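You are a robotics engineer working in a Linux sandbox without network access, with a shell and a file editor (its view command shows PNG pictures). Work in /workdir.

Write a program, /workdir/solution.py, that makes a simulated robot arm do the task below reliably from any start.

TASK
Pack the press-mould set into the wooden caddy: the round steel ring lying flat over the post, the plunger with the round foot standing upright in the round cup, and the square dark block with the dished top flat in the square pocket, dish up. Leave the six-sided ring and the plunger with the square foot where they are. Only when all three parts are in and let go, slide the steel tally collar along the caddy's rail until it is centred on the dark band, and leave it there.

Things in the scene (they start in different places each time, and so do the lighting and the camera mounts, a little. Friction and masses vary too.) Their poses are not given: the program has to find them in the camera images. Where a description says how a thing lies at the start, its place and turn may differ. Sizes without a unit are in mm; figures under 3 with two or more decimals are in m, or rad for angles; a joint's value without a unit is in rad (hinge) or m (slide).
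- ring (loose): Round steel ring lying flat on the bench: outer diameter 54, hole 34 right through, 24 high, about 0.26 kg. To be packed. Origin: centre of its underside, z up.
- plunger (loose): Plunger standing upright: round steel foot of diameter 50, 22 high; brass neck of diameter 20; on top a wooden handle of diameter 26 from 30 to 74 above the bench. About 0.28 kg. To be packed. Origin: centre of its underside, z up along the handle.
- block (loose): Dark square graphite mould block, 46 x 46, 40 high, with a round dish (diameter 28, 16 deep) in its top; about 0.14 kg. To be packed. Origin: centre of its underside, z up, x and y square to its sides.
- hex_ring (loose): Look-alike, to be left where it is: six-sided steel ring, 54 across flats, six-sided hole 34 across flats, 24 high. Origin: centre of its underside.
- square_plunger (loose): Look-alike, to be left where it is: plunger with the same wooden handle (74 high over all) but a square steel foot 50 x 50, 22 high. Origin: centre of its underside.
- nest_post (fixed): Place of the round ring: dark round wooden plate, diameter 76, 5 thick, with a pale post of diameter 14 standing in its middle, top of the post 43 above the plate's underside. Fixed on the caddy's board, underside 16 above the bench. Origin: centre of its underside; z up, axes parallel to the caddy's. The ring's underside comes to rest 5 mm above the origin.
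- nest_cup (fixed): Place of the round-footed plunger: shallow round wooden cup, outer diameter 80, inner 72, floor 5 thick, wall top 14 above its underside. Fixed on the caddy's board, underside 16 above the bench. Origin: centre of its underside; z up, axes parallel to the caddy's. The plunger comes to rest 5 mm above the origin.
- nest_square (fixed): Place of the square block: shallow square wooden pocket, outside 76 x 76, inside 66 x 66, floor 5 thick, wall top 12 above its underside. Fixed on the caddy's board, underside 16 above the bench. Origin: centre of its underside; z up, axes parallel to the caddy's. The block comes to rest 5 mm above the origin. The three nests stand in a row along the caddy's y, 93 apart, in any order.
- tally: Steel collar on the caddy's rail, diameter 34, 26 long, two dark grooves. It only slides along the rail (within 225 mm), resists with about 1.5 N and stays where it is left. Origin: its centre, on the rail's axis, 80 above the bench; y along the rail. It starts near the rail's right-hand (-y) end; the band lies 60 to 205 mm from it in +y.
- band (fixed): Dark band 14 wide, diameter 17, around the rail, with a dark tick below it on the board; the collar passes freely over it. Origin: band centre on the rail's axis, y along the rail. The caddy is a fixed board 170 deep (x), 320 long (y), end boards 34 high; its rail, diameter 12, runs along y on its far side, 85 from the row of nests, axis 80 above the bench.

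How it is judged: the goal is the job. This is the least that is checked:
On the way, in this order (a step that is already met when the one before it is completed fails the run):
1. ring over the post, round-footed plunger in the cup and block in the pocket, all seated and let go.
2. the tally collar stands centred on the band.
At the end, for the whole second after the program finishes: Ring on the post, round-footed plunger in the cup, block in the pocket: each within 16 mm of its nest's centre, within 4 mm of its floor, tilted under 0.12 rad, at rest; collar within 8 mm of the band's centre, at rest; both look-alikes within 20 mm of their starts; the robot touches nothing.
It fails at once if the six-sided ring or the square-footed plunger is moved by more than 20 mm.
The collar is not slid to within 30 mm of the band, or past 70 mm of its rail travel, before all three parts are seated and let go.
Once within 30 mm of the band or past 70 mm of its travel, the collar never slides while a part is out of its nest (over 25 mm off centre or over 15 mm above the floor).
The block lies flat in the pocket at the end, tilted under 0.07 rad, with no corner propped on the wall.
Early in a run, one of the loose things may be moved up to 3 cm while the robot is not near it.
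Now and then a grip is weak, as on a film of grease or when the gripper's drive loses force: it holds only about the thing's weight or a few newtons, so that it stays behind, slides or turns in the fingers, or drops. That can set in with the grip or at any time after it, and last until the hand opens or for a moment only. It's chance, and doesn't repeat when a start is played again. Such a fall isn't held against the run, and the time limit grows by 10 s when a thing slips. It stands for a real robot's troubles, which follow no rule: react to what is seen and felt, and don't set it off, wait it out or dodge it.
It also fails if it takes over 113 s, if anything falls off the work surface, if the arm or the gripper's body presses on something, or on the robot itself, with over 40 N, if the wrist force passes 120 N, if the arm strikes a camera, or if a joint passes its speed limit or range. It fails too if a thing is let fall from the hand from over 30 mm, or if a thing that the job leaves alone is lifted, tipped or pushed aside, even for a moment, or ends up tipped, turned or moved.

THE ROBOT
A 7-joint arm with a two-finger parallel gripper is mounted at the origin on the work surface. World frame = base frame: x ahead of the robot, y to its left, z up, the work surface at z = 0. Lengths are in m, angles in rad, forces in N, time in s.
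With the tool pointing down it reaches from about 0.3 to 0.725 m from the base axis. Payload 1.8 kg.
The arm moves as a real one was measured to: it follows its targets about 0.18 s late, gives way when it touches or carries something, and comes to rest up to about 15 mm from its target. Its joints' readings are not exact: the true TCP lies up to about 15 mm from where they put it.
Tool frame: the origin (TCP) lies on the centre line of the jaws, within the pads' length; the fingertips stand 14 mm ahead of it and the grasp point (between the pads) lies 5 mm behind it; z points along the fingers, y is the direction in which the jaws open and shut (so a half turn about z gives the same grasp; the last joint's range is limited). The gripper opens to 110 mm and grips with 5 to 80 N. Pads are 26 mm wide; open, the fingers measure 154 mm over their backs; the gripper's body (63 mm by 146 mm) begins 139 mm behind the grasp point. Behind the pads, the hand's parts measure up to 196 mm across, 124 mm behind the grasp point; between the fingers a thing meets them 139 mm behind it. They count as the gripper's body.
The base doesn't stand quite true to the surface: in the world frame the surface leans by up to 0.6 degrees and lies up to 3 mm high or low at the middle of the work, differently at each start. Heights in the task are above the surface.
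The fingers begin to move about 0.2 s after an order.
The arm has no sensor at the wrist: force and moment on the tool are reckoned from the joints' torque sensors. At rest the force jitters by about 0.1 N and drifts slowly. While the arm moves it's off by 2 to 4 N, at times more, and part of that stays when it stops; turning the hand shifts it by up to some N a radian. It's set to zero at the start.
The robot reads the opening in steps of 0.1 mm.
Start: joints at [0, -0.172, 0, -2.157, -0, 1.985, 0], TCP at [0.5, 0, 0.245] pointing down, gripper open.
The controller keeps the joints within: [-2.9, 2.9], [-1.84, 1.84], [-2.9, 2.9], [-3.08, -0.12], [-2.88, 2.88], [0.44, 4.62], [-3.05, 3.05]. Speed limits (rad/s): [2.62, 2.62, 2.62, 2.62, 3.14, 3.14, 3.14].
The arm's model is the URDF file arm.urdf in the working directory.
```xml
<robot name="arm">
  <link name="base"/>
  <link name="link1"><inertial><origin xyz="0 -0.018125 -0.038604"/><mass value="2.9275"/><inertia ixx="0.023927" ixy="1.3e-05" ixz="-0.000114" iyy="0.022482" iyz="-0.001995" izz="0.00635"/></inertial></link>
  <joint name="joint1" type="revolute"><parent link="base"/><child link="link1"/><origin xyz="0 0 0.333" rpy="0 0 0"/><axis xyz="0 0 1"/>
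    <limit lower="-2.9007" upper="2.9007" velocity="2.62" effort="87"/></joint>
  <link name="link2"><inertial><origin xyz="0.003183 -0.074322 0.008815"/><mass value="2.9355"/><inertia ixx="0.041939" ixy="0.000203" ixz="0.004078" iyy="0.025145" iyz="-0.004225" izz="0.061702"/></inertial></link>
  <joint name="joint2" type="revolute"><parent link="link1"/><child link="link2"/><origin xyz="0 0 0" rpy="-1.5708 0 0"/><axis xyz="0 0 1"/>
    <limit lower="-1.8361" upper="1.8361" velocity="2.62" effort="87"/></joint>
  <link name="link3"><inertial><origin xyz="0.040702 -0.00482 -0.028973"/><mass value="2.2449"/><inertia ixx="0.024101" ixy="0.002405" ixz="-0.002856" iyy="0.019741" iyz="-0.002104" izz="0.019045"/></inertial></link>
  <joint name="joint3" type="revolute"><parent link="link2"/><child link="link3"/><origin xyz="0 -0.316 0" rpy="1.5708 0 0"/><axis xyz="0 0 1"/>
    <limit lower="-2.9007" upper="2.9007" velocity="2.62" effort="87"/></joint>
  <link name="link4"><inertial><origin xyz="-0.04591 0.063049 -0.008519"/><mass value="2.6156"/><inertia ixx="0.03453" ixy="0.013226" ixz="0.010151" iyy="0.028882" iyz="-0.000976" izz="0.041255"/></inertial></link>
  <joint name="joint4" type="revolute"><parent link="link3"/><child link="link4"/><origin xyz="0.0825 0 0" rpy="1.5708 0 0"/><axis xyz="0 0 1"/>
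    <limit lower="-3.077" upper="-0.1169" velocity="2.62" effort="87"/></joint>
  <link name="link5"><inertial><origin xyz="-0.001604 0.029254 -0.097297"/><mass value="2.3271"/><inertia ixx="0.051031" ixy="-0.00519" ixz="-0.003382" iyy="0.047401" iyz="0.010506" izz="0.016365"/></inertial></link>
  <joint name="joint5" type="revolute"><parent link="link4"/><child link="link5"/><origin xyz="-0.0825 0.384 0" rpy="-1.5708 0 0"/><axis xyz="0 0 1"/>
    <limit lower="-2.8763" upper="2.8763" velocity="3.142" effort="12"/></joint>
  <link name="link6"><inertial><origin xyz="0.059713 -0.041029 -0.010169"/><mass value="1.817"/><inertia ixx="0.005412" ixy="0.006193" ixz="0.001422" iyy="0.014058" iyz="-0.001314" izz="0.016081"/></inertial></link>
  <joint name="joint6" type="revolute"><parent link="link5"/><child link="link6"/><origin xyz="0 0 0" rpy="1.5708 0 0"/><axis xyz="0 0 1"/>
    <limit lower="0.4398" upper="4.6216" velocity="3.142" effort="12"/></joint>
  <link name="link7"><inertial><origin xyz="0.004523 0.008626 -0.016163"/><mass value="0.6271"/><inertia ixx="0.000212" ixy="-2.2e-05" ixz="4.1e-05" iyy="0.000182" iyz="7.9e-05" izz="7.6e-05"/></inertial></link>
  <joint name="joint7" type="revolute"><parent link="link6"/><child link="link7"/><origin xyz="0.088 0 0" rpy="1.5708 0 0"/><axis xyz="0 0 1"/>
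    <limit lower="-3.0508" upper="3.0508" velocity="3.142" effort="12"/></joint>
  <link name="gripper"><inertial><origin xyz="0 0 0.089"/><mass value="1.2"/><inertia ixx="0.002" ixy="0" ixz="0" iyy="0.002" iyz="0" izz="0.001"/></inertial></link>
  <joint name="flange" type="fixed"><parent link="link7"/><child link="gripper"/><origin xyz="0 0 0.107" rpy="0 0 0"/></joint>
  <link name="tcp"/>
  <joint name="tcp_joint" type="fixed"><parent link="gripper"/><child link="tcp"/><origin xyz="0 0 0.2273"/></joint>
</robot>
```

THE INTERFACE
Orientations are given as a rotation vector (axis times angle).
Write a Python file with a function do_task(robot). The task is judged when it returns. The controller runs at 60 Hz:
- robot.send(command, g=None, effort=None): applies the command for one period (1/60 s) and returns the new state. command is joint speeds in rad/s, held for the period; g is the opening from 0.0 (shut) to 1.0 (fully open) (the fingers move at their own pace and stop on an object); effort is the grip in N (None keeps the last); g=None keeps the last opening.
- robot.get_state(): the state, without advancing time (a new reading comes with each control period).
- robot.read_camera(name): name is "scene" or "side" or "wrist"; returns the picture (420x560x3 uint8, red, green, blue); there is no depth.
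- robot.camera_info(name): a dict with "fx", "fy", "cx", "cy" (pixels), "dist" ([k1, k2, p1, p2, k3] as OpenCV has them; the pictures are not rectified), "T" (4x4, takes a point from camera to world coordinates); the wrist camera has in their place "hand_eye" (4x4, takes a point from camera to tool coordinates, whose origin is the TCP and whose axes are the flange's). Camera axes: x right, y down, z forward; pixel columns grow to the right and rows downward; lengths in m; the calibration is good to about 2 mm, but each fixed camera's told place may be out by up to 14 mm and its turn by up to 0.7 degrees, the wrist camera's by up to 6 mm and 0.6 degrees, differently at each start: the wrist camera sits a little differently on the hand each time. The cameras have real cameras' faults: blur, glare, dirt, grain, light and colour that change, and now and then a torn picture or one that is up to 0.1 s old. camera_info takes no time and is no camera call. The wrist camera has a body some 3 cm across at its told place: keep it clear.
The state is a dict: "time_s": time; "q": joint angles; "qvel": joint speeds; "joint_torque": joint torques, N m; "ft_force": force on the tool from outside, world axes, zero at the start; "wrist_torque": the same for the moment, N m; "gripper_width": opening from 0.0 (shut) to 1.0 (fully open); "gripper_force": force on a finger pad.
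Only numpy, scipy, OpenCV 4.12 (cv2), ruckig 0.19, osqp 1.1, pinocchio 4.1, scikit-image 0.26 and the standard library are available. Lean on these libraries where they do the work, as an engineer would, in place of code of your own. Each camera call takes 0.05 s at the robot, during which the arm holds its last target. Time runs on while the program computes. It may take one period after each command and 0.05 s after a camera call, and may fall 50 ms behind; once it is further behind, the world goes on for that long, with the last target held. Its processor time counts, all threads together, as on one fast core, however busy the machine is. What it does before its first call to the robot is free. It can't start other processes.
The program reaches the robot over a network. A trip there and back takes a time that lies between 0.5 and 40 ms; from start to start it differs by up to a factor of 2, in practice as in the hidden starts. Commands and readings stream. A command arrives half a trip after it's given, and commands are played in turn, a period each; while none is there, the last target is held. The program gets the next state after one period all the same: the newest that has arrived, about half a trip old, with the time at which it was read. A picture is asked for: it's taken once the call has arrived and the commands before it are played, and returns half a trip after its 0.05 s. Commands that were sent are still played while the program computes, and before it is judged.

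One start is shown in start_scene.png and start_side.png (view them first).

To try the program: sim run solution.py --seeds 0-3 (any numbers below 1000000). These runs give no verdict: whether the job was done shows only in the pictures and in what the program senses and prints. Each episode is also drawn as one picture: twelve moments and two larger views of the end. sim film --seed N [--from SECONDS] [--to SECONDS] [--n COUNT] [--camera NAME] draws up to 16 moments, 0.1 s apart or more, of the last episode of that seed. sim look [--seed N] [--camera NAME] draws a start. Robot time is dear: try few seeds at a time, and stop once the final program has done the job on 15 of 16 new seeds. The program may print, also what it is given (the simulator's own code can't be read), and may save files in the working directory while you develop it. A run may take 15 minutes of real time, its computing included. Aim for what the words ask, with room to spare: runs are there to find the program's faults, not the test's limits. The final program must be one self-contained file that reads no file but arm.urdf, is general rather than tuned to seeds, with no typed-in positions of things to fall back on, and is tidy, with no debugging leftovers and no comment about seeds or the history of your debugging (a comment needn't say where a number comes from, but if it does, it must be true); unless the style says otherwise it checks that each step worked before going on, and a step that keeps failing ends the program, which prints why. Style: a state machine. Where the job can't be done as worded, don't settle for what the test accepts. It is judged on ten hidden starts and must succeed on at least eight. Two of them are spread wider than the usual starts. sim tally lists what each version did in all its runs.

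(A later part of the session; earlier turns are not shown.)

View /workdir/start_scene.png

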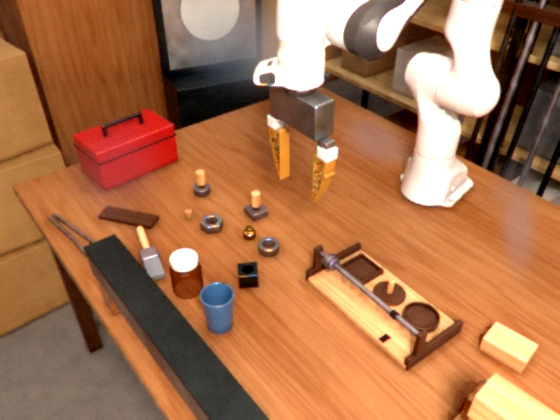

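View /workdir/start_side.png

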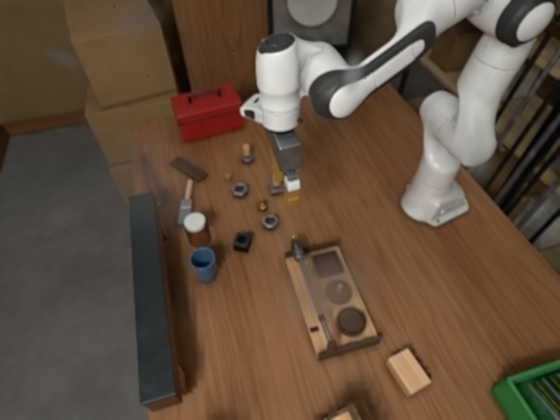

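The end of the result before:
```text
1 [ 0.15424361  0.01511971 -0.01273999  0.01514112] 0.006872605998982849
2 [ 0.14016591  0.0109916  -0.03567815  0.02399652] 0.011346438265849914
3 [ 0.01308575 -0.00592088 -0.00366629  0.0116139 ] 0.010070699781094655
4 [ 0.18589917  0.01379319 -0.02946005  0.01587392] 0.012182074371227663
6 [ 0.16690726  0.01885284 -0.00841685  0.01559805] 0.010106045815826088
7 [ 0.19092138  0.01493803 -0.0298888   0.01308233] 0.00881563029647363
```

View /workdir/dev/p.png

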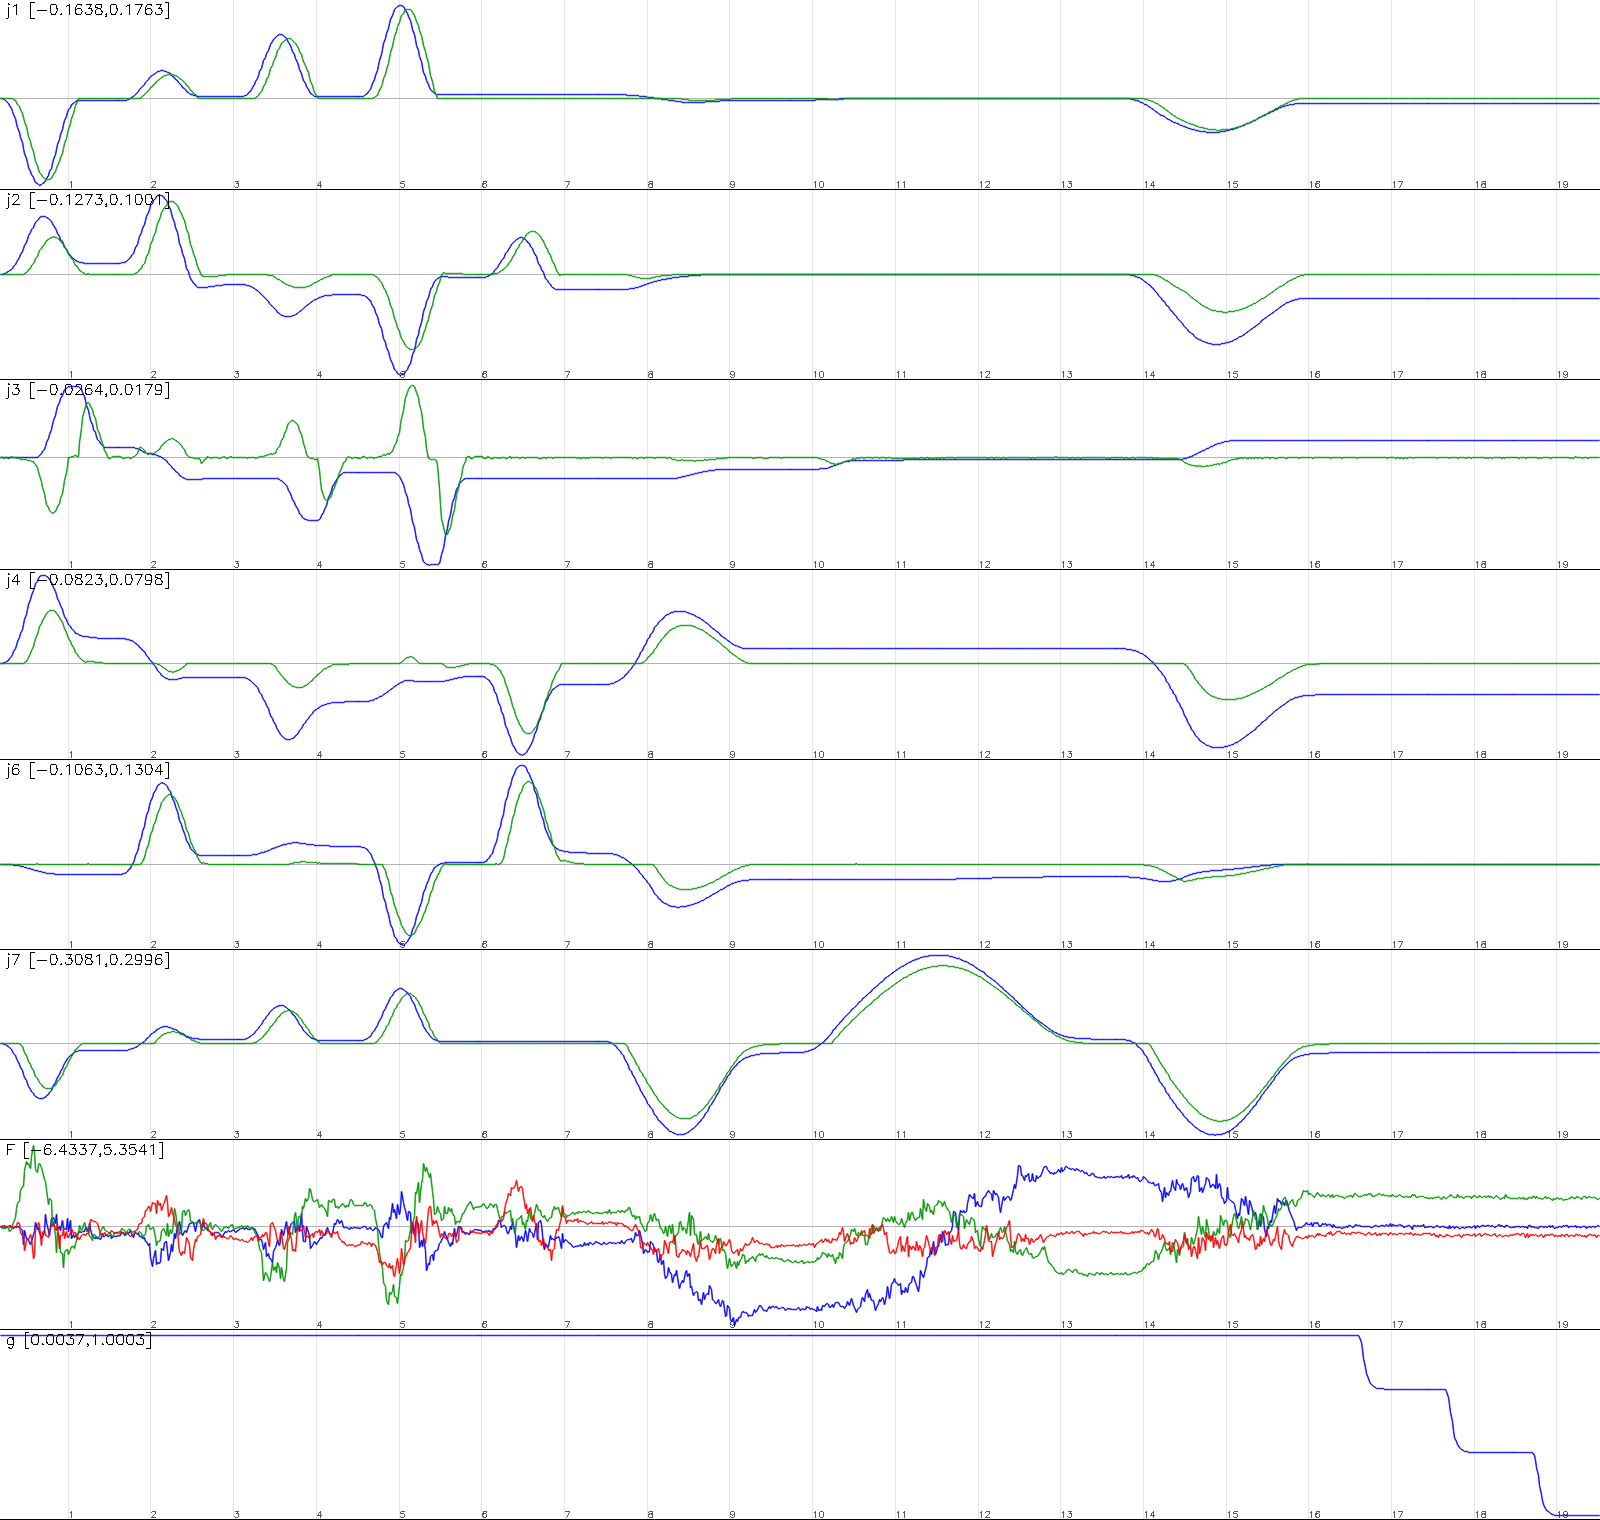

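```bash
cd /workdir; cat > dev/fit.py <<'EOF'
import pickle,numpy as np,sys
sys.path.insert(0,'dev')
from collect import *
from plot import *
from scipy.signal import savgol_filter
np.set_printoptions(precision=3,suppress=True,linewidth=150)
info,log,shots=pickle.load(open(f'dev/data/c0.pkl','rb'))
t=np.array([s['time_s'] for _,s in log]);qc=np.array([a for a,_ in log]);q=np.array([s['q'] for _,s in log]);v=np.array([s['qvel'] for _,s in log])
print(np.unique(np.round(np.diff(t),3),return_counts=True))
a=savgol_filter(v,9,2,deriv=1,axis=0)*60
G=M.getFrameId('gripper')
for fr in (G,F):
 for d in (0,1,2,3,4):
  A=[];b=[]
  for i in range(6,len(t)):
    J=pin.computeFrameJacobian(M,D,q[i],fr,pin.LOCAL_WORLD_ALIGNED); e=qc[i-d]-q[i]
    tau=pin.rnea(M,D,q[i],v[i],a[i]).copy()-pin.computeGeneralizedGravity(M,D,q[i])
    for j in range(7):
      if abs(v[i,j])>0.03:
        r=np.zeros(7*4+4); r[j]=e[j]; r[7+j]=-v[i,j]; r[14+j]=-np.sign(v[i,j]); r[21+j]=-a[i,j]
        r[28]=(J[:3].T@J[:3]@e)[j]; r[29]=(J[3:].T@J[3:]@e)[j]; r[30]=-(J[:3].T@J[:3]@v[i])[j]; r[31]=-(J[3:].T@J[3:]@v[i])[j]
        A.append(r);b.append(tau[j])
  A=np.array(A);b=np.array(b)
  c=np.linalg.lstsq(A,b,rcond=None)[0]; print(fr,d,np.std(A@c-b),c[:28].reshape(4,7),c[28:],sep='\n' if d==2 else ' ') if d==2 else print(fr,d,np.std(A@c-b))
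  k=np.r_[0:7,28,29]; fix=np.r_[40,30,50,25,35,25,10,400,15]; o=[i for i in range(32) if i not in k]
  bb=b-A[:,k]@fix; c=np.linalg.lstsq(A[:,o],bb,rcond=None)[0]; print('  fixed',np.std(A[:,o]@c-bb),c)
EOF
python3 dev/fit.py
```

```text
(array([0.017, 0.067, 0.075]), array([1122,    5,    4]))
17 0 0.1664466562263344
  fixed 0.4558255683262099 [ 6.993  5.578 -4.152  7.438  0.     3.748  1.806  1.82   1.979  0.872  1.302  0.     0.438  0.571  1.232  1.148  1.511  0.902 -0.     0.185  0.197
 49.36   3.038]
17 1 0.1453917106702217
  fixed 0.33743730172448433 [ 6.911  5.87  -0.94   7.088  0.     3.513  1.712  1.417  1.762  0.796  1.271 -0.     0.415  0.549  0.868  0.821  1.05   0.644 -0.     0.154  0.146
 45.723  2.736]
17
2
0.12308967924541837
[[-20.727   5.086  43.394  16.904   0.     18.435   0.02 ]
 [ -2.477   2.147   3.328   4.393   0.      2.371   0.134]
 [  0.376   0.735   0.336   0.952  -0.      0.283   0.138]
 [ -0.521  -0.451  -0.51    0.061  -0.      0.123   0.008]]
[319.576   7.165  36.118   1.03 ]
  fixed 0.24336838777304923 [ 6.751  6.107  2.126  6.718  0.     3.25   1.606  1.062  1.563  0.733  1.244 -0.     0.394  0.532  0.519  0.499  0.595  0.394  0.     0.124  0.097
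 41.719  2.441]
17 3 0.10536393256092003
  fixed 0.18906380011925947 [ 6.515  6.285  5.053  6.329  0.     2.96   1.488  0.757  1.385  0.68   1.221 -0.     0.376  0.517  0.188  0.186  0.156  0.153  0.     0.095  0.053
 37.355  2.154]
17 4 0.11249854442014175
  fixed 0.18835501891547463 [ 6.207  6.4    7.844  5.923  0.     2.643  1.357  0.499  1.228  0.638  1.203 -0.     0.361  0.506 -0.12  -0.116 -0.258 -0.074  0.     0.068  0.013
 32.641  1.874]
19 0 0.18237146321238637
  fixed 0.5283265577391707 [ 6.888  5.644 -3.597  7.52  -0.     3.075  1.829  1.807  1.159  0.793  1.619  0.     1.222  0.567  1.214  0.797  1.344  1.261 -0.     0.311  0.197
 49.754  3.014]
19 1 0.16956783357599464
  fixed 0.4300116119187507 [ 6.798  5.85  -0.618  7.208 -0.     2.889  1.735  1.405  0.979  0.726  1.575  0.     1.168  0.546  0.851  0.507  0.892  0.977 -0.     0.26   0.145
 46.136  2.713]
19
2
0.15996676579533448
[[-13.178  25.768  71.071  -8.192   0.     45.99   -0.264]
 [ -0.812   4.81    8.145   0.942   0.      6.402   0.046]
 [  0.425   0.683   0.36    0.467   0.      0.948   0.062]
 [ -0.64   -0.458  -0.671  -0.147   0.      0.531   0.002]]
[276.958   3.667  29.218   0.505]
  fixed 0.35862865837926533 [ 6.627  6.     2.203  6.873 -0.     2.671  1.629  1.052  0.815  0.67   1.537  0.     1.12   0.528  0.503  0.222  0.446  0.7   -0.     0.21   0.097
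 42.16   2.418]
19 3 0.15844559810948336
  fixed 0.3203337858673325 [ 6.378  6.092  4.872  6.516 -0.     2.419  1.51   0.748  0.669  0.625  1.505  0.     1.077  0.514  0.173 -0.056  0.016  0.434 -0.     0.162  0.053
 37.833  2.131]
19 4 0.17336809445786064
  fixed 0.315350624050676 [ 6.053  6.121  7.393  6.139 -0.     2.136  1.379  0.492  0.542  0.589  1.48  -0.     1.039  0.503 -0.134 -0.323 -0.39   0.182  0.     0.117  0.013
 33.166  1.852]
```

```bash
cd /workdir; for s in $(seq 6 29); do sim look --seed $s --camera side; done | awk '{print $2}' > dev/l.txt; python3 -c "
import cv2,numpy as np
ims=[cv2.resize(cv2.imread(f.strip())[90:420,110:420],None,fx=1.05,fy=1.05) for f in open('dev/l.txt')]
cv2.imwrite('dev/m0.png',np.vstack([np.hstack(ims[i*6:i*6+6]) for i in range(4)]))
import pickle
o=[]
for k in range(2):
  info,log,shots=pickle.load(open(f'dev/data/c{k}.pkl','rb'))
  m=np.median([s[1] for s in shots[2:10]],axis=0).astype(np.uint8)
  o.append(cv2.resize(m[200:,:,::-1],None,fx=3,fy=3,interpolation=cv2.INTER_CUBIC))
cv2.imwrite('dev/m1.png',np.vstack(o))
"
```

View /workdir/dev/m0.png

View /workdir/dev/m1.png

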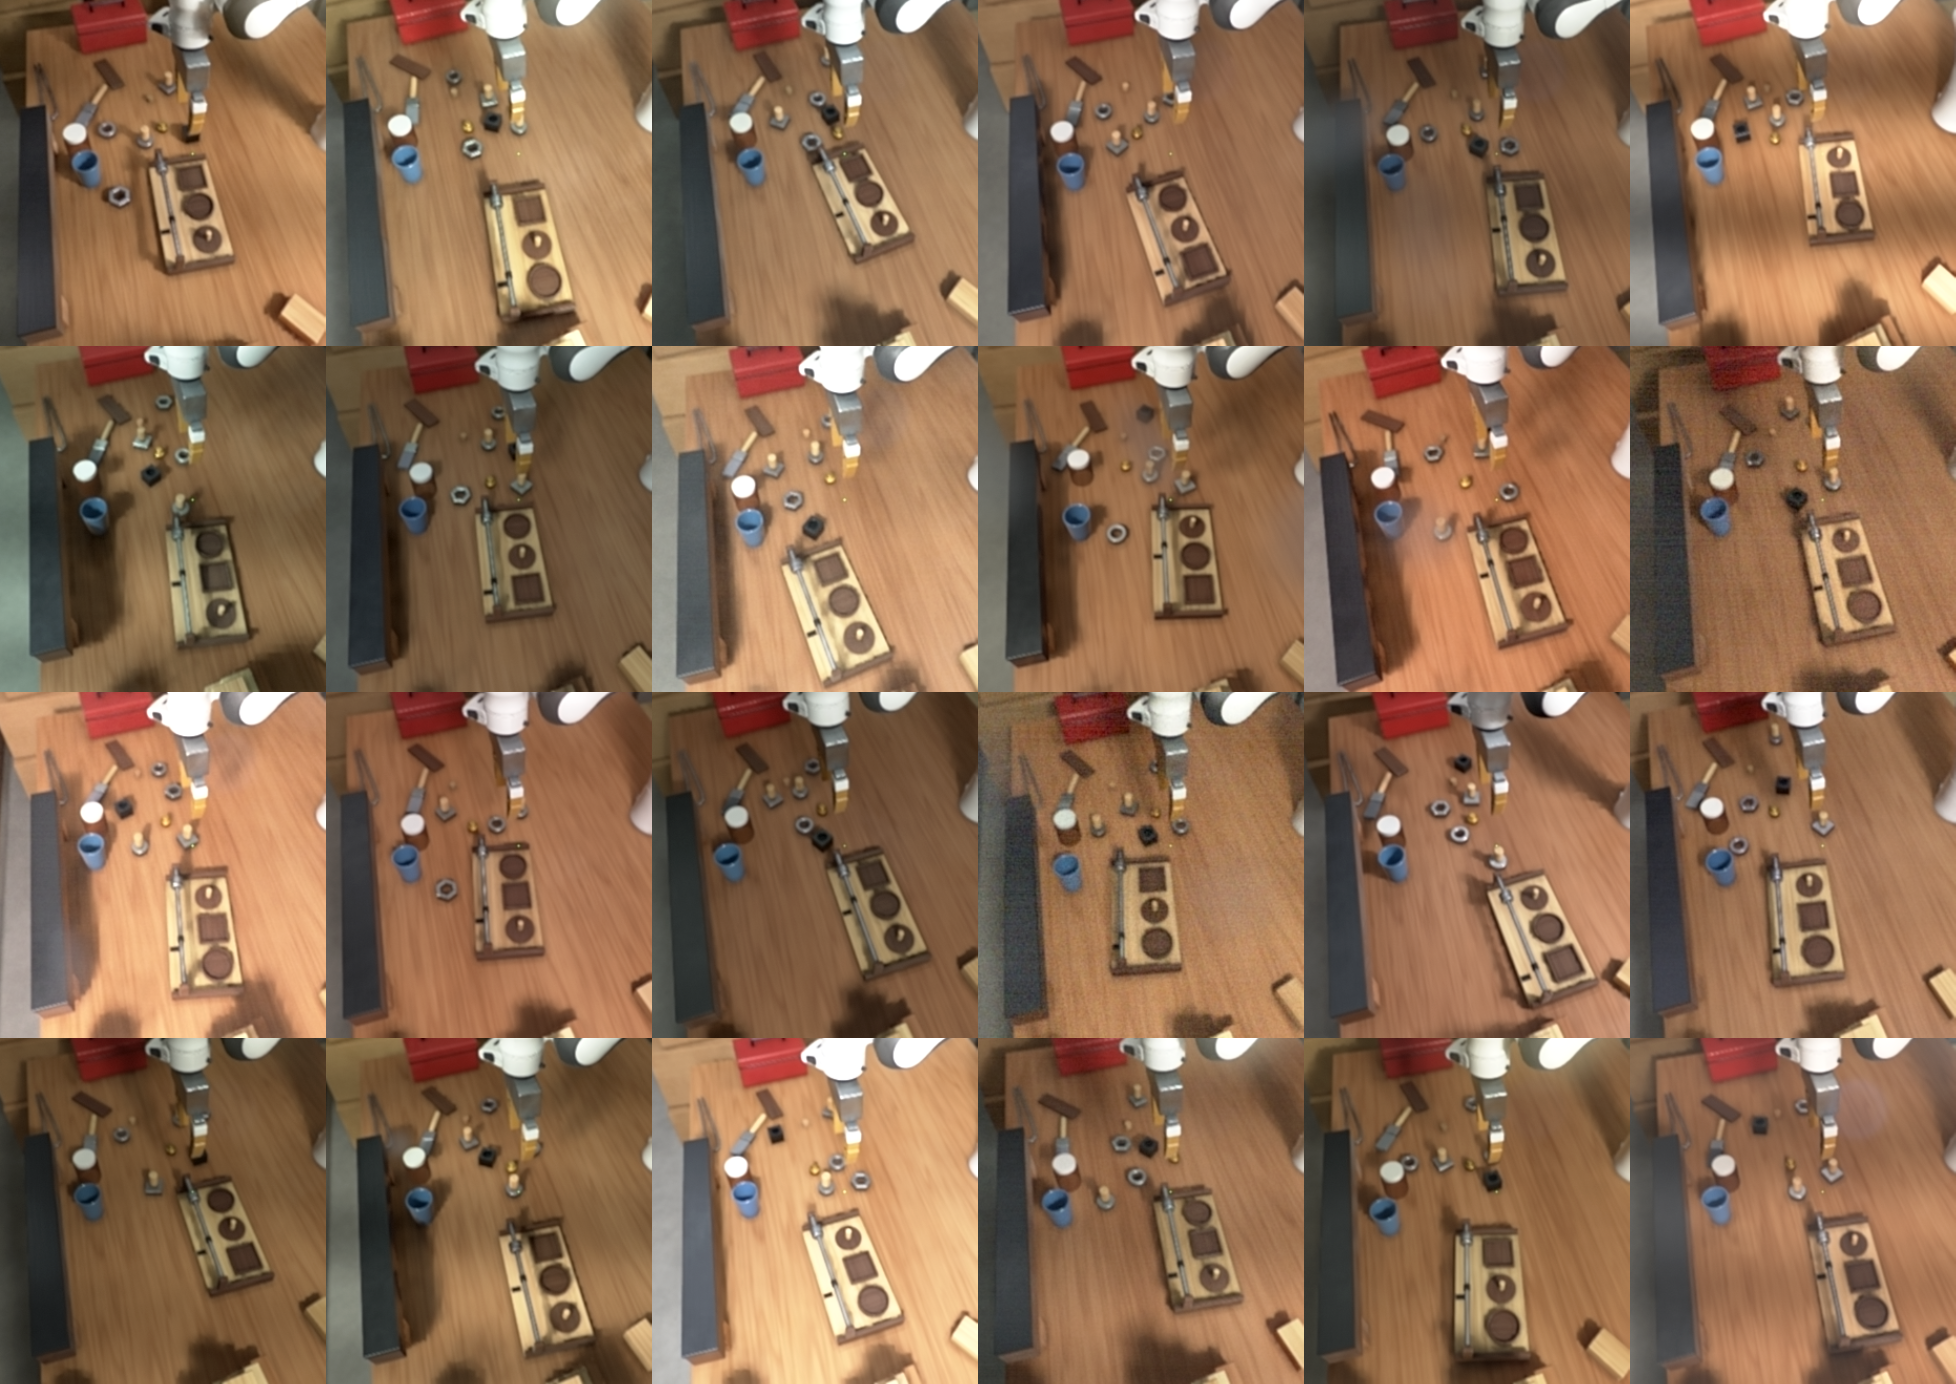

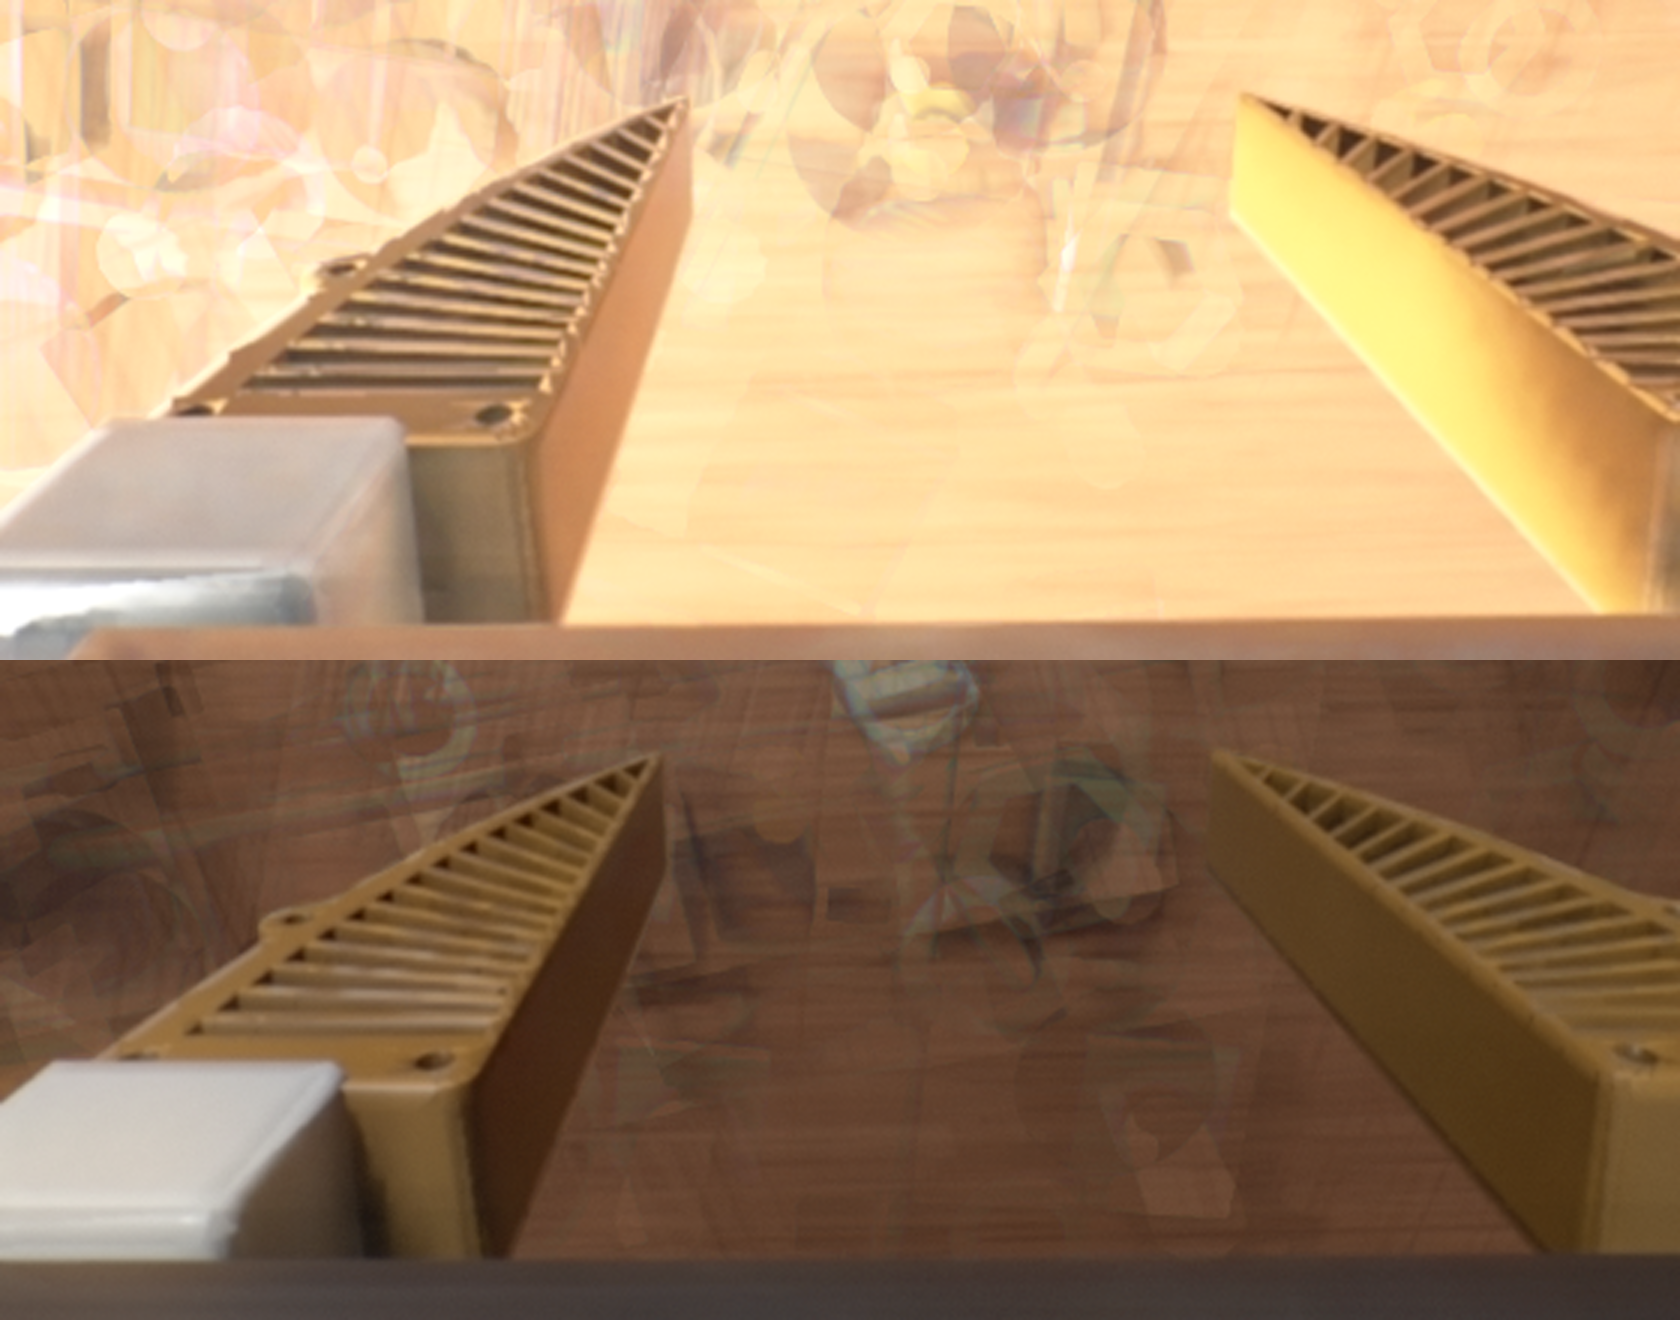

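```bash
cd /workdir; mkdir -p dev/src; cat > dev/src/0_head.py <<'EOF'
"""Pack the press-mould set into the caddy, then slide the tally collar onto the band.

Everything is found with the wrist camera, by fitting the things' known edges to its pictures.
The job runs as a state machine (class Job). Units are m, rad, N and s.
"""
from collections import deque
from dataclasses import dataclass, field
from enum import Enum, auto
from itertools import permutations
from pathlib import Path

import cv2
import numpy as np
import pinocchio as pin
from ruckig import InputParameter, Ruckig, Trajectory
from scipy.ndimage import map_coordinates, maximum_filter
from scipy.spatial.transform import Rotation

cv2.setNumThreads(1)


def rot_z(angle):
    c, s = np.cos(angle), np.sin(angle)
    return np.array([[c, -s, 0.0], [s, c, 0.0], [0.0, 0.0, 1.0]])


def wrap(angle, period=2 * np.pi):
    return (angle + period / 2) % period - period / 2


EOF
cat > dev/src/1_arm.py <<'EOF'
# ---------------------------------------------------------------------------- arm

DT = 1 / 60
MAX_OPENING = 0.110
TIP_AHEAD = 0.014
TOOL_DOWN = np.diag([1.0, -1.0, -1.0])


class Arm:
    """Moves the downward-pointing hand through poses (x, y, z of the fingertips, yaw).

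    The arm acts like springs and dampers with dry friction in the joints. Its targets are
    therefore led by what that model needs, and trimmed by feedback on the joint readings.
    """

    JOINT_SPRING = np.array([40.0, 30.0, 50.0, 25.0, 35.0, 25.0, 10.0])
    JOINT_DAMPER = np.array([6.5, 6.3, 5.0, 6.3, 3.0, 3.0, 1.5])
    FLANGE_SPRING = np.array([400.0, 400.0, 400.0, 15.0, 15.0, 15.0])
    FLANGE_DAMPER = np.array([37.0, 37.0, 37.0, 2.0, 2.0, 2.0])
    FRICTION = np.array([0.75, 1.35, 0.68, 1.2, 0.4, 0.38, 0.5])
    ROTOR_INERTIA = 0.12
    DELAY_TICKS = 4
    GAIN_P, GAIN_I, GAIN_D = 0.8, 4.0, 0.08
    TRIM_LIMIT = 0.05
    COMMAND_LIMIT = 2.4
    FAST = (0.45, 1.3, 1.9)      # speed, acceleration, turning speed
    CARRY = (0.35, 0.9, 1.6)
    NEAR = (0.14, 0.6, 1.0)
    SLIDE = (0.09, 0.3, 0.5)
    FEEL = (0.025, 0.3, 0.5)

    def __init__(self, robot):
        urdf = Path("arm.urdf")
        self.model = pin.buildModelFromUrdf(str(urdf if urdf.exists() else Path(__file__).with_name("arm.urdf")))
        self.data = self.model.createData()
        self.tcp = self.model.getFrameId("tcp")
        self.flange = self.model.getFrameId("gripper")
        self.robot = robot
        self.state = robot.get_state()
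        self.target = np.array(self.state["q"], float)
        self.q_ref = self.target.copy()
        self.v_ref = np.zeros(7)
        self.trim = np.zeros(7)
        self.past = deque([(self.q_ref, self.v_ref)] * self.DELAY_TICKS, self.DELAY_TICKS)
        self.forces = deque([np.zeros(3)], 6)
        self.goal = self.pose()
        self.opening, self.effort = MAX_OPENING, 20.0
        self.payload = 0.0

    @property
    def time(self):
        return self.state["time_s"]

    @property
    def width(self):
        return self.state["gripper_width"] * MAX_OPENING

    @property
    def force(self):
        return np.mean(self.forces, axis=0)

    def tool(self, q=None):
        """Tool frame in the world, by default as the joints read now."""
        pin.framesForwardKinematics(self.model, self.data, np.asarray(self.state["q"] if q is None else q))
        return self.data.oMf[self.tcp].homogeneous.copy()

    def pose(self):
        tool = self.tool()
        return np.r_[tool[:3, 3] + TIP_AHEAD * tool[:3, 2], np.arctan2(tool[1, 0], tool[0, 0])]

    def _jacobian(self, q, frame):
        return pin.computeFrameJacobian(self.model, self.data, q, frame, pin.LOCAL_WORLD_ALIGNED)

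    def _solve(self, pose):
        """Inverse kinematics next to the present reference, with the third joint left alone."""
        q, free = self.q_ref.copy(), [0, 1, 3, 4, 5, 6]
        position, rotation = pose[:3] + [0, 0, TIP_AHEAD], rot_z(pose[3]) @ TOOL_DOWN
        for _ in range(2):
            tool = self.tool(q)
            error = np.r_[position - tool[:3, 3], pin.log3(rotation @ tool[:3, :3].T)]
            jac = self._jacobian(q, self.tcp)[:, free]
            q[free] += np.linalg.solve(jac.T @ jac + 1e-4 * np.eye(6), jac.T @ error)
        return np.clip(q, self.model.lowerPositionLimit + 0.1, self.model.upperPositionLimit - 0.1)

    def _tick(self, pose=None):
        """One control period: towards a pose, or with the joint targets held if there is none."""
        command, v_ref = np.zeros(7), np.zeros(7)
        if pose is not None:
            q_ref = self._solve(pose)
            v_ref = (q_ref - self.q_ref) / DT
            a_ref = np.clip((v_ref - self.v_ref) / DT, -8, 8)
            self.q_ref, self.goal = q_ref, pose
            error = self.past[0][0] - self.state["q"]
            v_error = self.past[0][1] - self.state["qvel"]
            jac = self._jacobian(q_ref, self.flange)
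            spring = np.diag(self.JOINT_SPRING) + jac.T * self.FLANGE_SPRING @ jac
            damper = np.diag(self.JOINT_DAMPER) + jac.T * self.FLANGE_DAMPER @ jac
            inertia = pin.crba(self.model, self.data, q_ref) + self.ROTOR_INERTIA * np.eye(7)
            torque = (damper @ v_ref + inertia @ a_ref + jac[2] * 9.81 * self.payload
                      + 0.8 * self.FRICTION * np.tanh(v_ref / 0.02 + error / 0.004))
            self.trim = np.clip(self.trim + self.GAIN_I * DT * np.clip(error, -0.01, 0.01),
                                -self.TRIM_LIMIT, self.TRIM_LIMIT)
            target = (q_ref + np.linalg.solve(spring, torque) + self.trim
                      + self.GAIN_P * error + self.GAIN_D * v_error)
            command = np.clip((target - self.target) / DT, -self.COMMAND_LIMIT, self.COMMAND_LIMIT)
        self.v_ref = v_ref
        self.past.append((self.q_ref, v_ref))
        self.target = self.target + command * DT
        self.state = self.robot.send(command, self.opening / MAX_OPENING, self.effort)
        self.forces.append(np.asarray(self.state["ft_force"]))

    def move(self, pose, pace=FAST, stop_if=None):
        """Straight move. Returns False if stop_if() came true on the way, after braking."""
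        speed, acceleration, turning = pace
        pose = np.array(pose, float)
        step = pose - self.goal
        length, turn = max(np.linalg.norm(step[:3]), 1e-5), max(abs(step[3]), 1e-4)
        plan = InputParameter(1)
        plan.target_position = [1.0]
        plan.max_velocity = [min(speed / length, turning / turn)]
        plan.max_acceleration = [min(acceleration / length, 3 * turning / turn)]
        plan.max_jerk = [8 * plan.max_acceleration[0]]
        path, start = Trajectory(1), self.goal
        Ruckig(1).calculate(plan, path)
        for t in np.arange(DT, path.duration + DT, DT):
            share, rate, _ = path.at_time(min(t, path.duration))
            self._tick(start + step * share[0])
            if stop_if is not None and stop_if():
                ticks = int(rate[0] / plan.max_acceleration[0] / 2 / DT)
                for left in range(ticks, 0, -1):
                    self._tick(self.goal + step * rate[0] * DT * left / (ticks + 1))
                return False
        return True

    def settle(self, tolerance=0.001, timeout=0.8):
        """Servo on the goal until the hand is there and still."""
        for tick in range(int(timeout / DT)):
            self._tick(self.goal)
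            off = np.linalg.norm(self.pose()[:3] - self.goal[:3])
            if tick >= self.DELAY_TICKS and off < tolerance and np.abs(self.state["qvel"]).max() < 0.02:
                return

    def hold(self, seconds):
        for _ in range(round(seconds / DT)):
            self._tick()

    def rest(self):
        """Hold the targets until the arm has been still for longer than a picture may be old."""
        still = 0
        for _ in range(40):
            self._tick()
            still = still + 1 if np.abs(self.state["qvel"]).max() < 0.01 else 0
            if still >= 6:
                return

    def set_jaws(self, opening, effort=None):
        self.opening = float(np.clip(opening, 0, MAX_OPENING))
        self.effort = self.effort if effort is None else effort

    def await_jaws(self):
        self.hold(0.3)
        for _ in range(20):
            before = self.width
            self.hold(0.07)
            if abs(self.width - before) < 0.0003:
                return


EOF
cat > dev/surr.py <<'EOF'
import numpy as np,pinocchio as pin,sys
from collections import deque
sys.path.insert(0,'dev')
from plot import plot
exec(open('dev/src/0_head.py').read()+open('dev/src/1_arm.py').read())
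class Fake:
    def __init__(s,delay=3,fs=1.0):
        s.M=pin.buildModelFromUrdf('arm.urdf');s.D=s.M.createData();s.G=s.M.getFrameId('gripper')
        s.q=np.array([0,-0.172,0,-2.157,0,1.985,0]);s.v=np.zeros(7);s.qc=s.q.copy();s.buf=deque([s.q.copy()]*delay);s.t=0;s.log=[];s.fs=fs;s.f=np.zeros(7)
    def get_state(s): return dict(time_s=s.t,q=s.q.copy(),qvel=s.v+np.random.randn(7)*3e-4,ft_force=np.zeros(3),gripper_width=1)
    def send(s,c,g,e):
        s.qc=s.qc+c/60;s.buf.append(s.qc);qc=s.buf.popleft();h=1/240
        for k in range(4):
            J=pin.computeFrameJacobian(s.M,s.D,s.q,s.G,pin.LOCAL_WORLD_ALIGNED)
            K=np.diag(Arm.JOINT_SPRING)+J.T*Arm.FLANGE_SPRING@J;B=np.diag(Arm.JOINT_DAMPER)+J.T*Arm.FLANGE_DAMPER@J
            Mm=pin.crba(s.M,s.D,s.q)+0.12*np.eye(7)
            A=np.linalg.inv(Mm+h*B); v=A@(Mm@s.v+h*(K@(qc-s.q)+s.f))
            for it in range(6):
                for j in range(7):
                    fm=Arm.FRICTION[j]*s.fs; fn=np.clip(s.f[j]-v[j]/(h*A[j,j]),-fm,fm); v+=A[:,j]*h*(fn-s.f[j]); s.f[j]=fn
            s.v=v;s.q=s.q+h*v
        s.t+=1/60; s.log.append((s.t,s.arm.goal.copy(),s.arm.pose(),s.arm.tool()[:2,2],s.v.copy()))
        return s.get_state()
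def trial(delay,fs,fn=None):
    r=Fake(delay,fs);a=Arm(r);r.arm=a;res=[];lat=[]
    for p,pace in [((.55,-.2,.13,.5),a.FAST),((.553,-.198,.13,.5),a.NEAR),((.553,-.198,.005,.5),a.NEAR),((.553,-.198,.12,.5),a.NEAR),((.42,.2,.12,-.2),a.CARRY),((.42,.2,.05,-.2),a.NEAR),((.42,.2,.02,-.2),a.FEEL),((.42,.2,.2,-.2),a.FAST),((.68,0,.13,1.5),a.FAST),((.68,0,.01,1.5),a.NEAR)]:
        n=len(r.log);vert=np.allclose(a.goal[:2],p[:2]);a.move(p,pace);t=r.t;a.settle();a.rest();res.append((r.t-t,np.linalg.norm(a.pose()[:3]-p[:3])*1e3))
        if vert and pace!=a.FAST: lat.append(max(np.linalg.norm(l[2][:2]-p[:2]) for l in r.log[n:])*1e3)
    if fn:
        t=np.array([l[0] for l in r.log]);g=np.array([l[1] for l in r.log]);p=np.array([l[2] for l in r.log]);e=p-np.roll(g,4,0);e[:4]=0
        plot(t,[('pos',g[:,:3].T),('e',e[:,:3].T),('yaw',[e[:,3]]),('tilt',np.array([l[3] for l in r.log]).T),('v',np.array([l[4] for l in r.log]).T[[0,1,3,5,6]])],fn)
    res=np.array(res);return np.round([res[:,0].mean(),res[:,1].mean(),res[:,1].max(),max(lat)],2)
if __name__=='__main__':
    trial(3,1,'dev/p.png')
    for P,I,D in [(.8,4,.08),(.4,2,.04),(1.5,4,.15),(1.5,2,.1),(.8,2,.08),(.8,7,.08),(2.5,5,.2)]:
        Arm.GAIN_P,Arm.GAIN_I,Arm.GAIN_D=P,I,D
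        print(P,I,D,[list(map(float,trial(d,f))) for d,f in((2,1),(3,1),(5,1),(3,.7),(3,1.3))])
EOF
python3 dev/surr.py
```

View /workdir/dev/p.png

```text
0.8 4 0.08 [[0.74, 0.88, 1.2, 2.38], [0.47, 0.76, 1.02, 2.33], [0.8, 0.86, 1.18, 2.51], [0.48, 0.71, 1.04, 0.98], [0.53, 0.82, 1.26, 3.08]]
0.4 2 0.04 [[0.76, 1.38, 2.16, 2.4], [0.59, 0.93, 1.47, 2.3], [0.78, 1.41, 2.34, 2.34], [0.4, 0.7, 1.26, 1.39], [0.74, 1.13, 2.14, 2.7]]
1.5 4 0.15 [[0.63, 0.95, 1.35, 1.71], [0.29, 0.66, 0.94, 1.62], [0.72, 0.94, 1.29, 1.98], [0.22, 0.62, 0.99, 1.08], [0.48, 0.86, 1.21, 2.19]]
1.5 2 0.1 [[0.72, 1.15, 1.72, 1.65], [0.4, 0.8, 1.18, 1.19], [0.65, 1.38, 3.62, 1.67], [0.22, 0.62, 0.9, 1.08], [0.65, 1.13, 1.62, 1.76]]
0.8 2 0.08 [[0.76, 1.3, 2.06, 1.96], [0.54, 0.9, 1.46, 1.74], [0.77, 1.38, 2.26, 1.95], [0.39, 0.65, 1.16, 1.21], [0.69, 1.18, 2.05, 2.12]]
0.8 7 0.08 [[0.5, 0.72, 0.94, 2.24], [0.37, 0.6, 0.83, 2.32], [0.5, 0.56, 0.87, 2.31], [0.3, 0.63, 0.9, 0.85], [0.38, 0.58, 0.82, 3.14]]
2.5 5 0.2 [[0.47, 0.81, 1.05, 1.46], [1.06, 18.46, 42.13, 40.23], [1.47, 245.84, 335.32, 308.09], [1.34, 40.33, 105.8, 119.31], [0.78, 8.72, 34.1, 32.53]]
```

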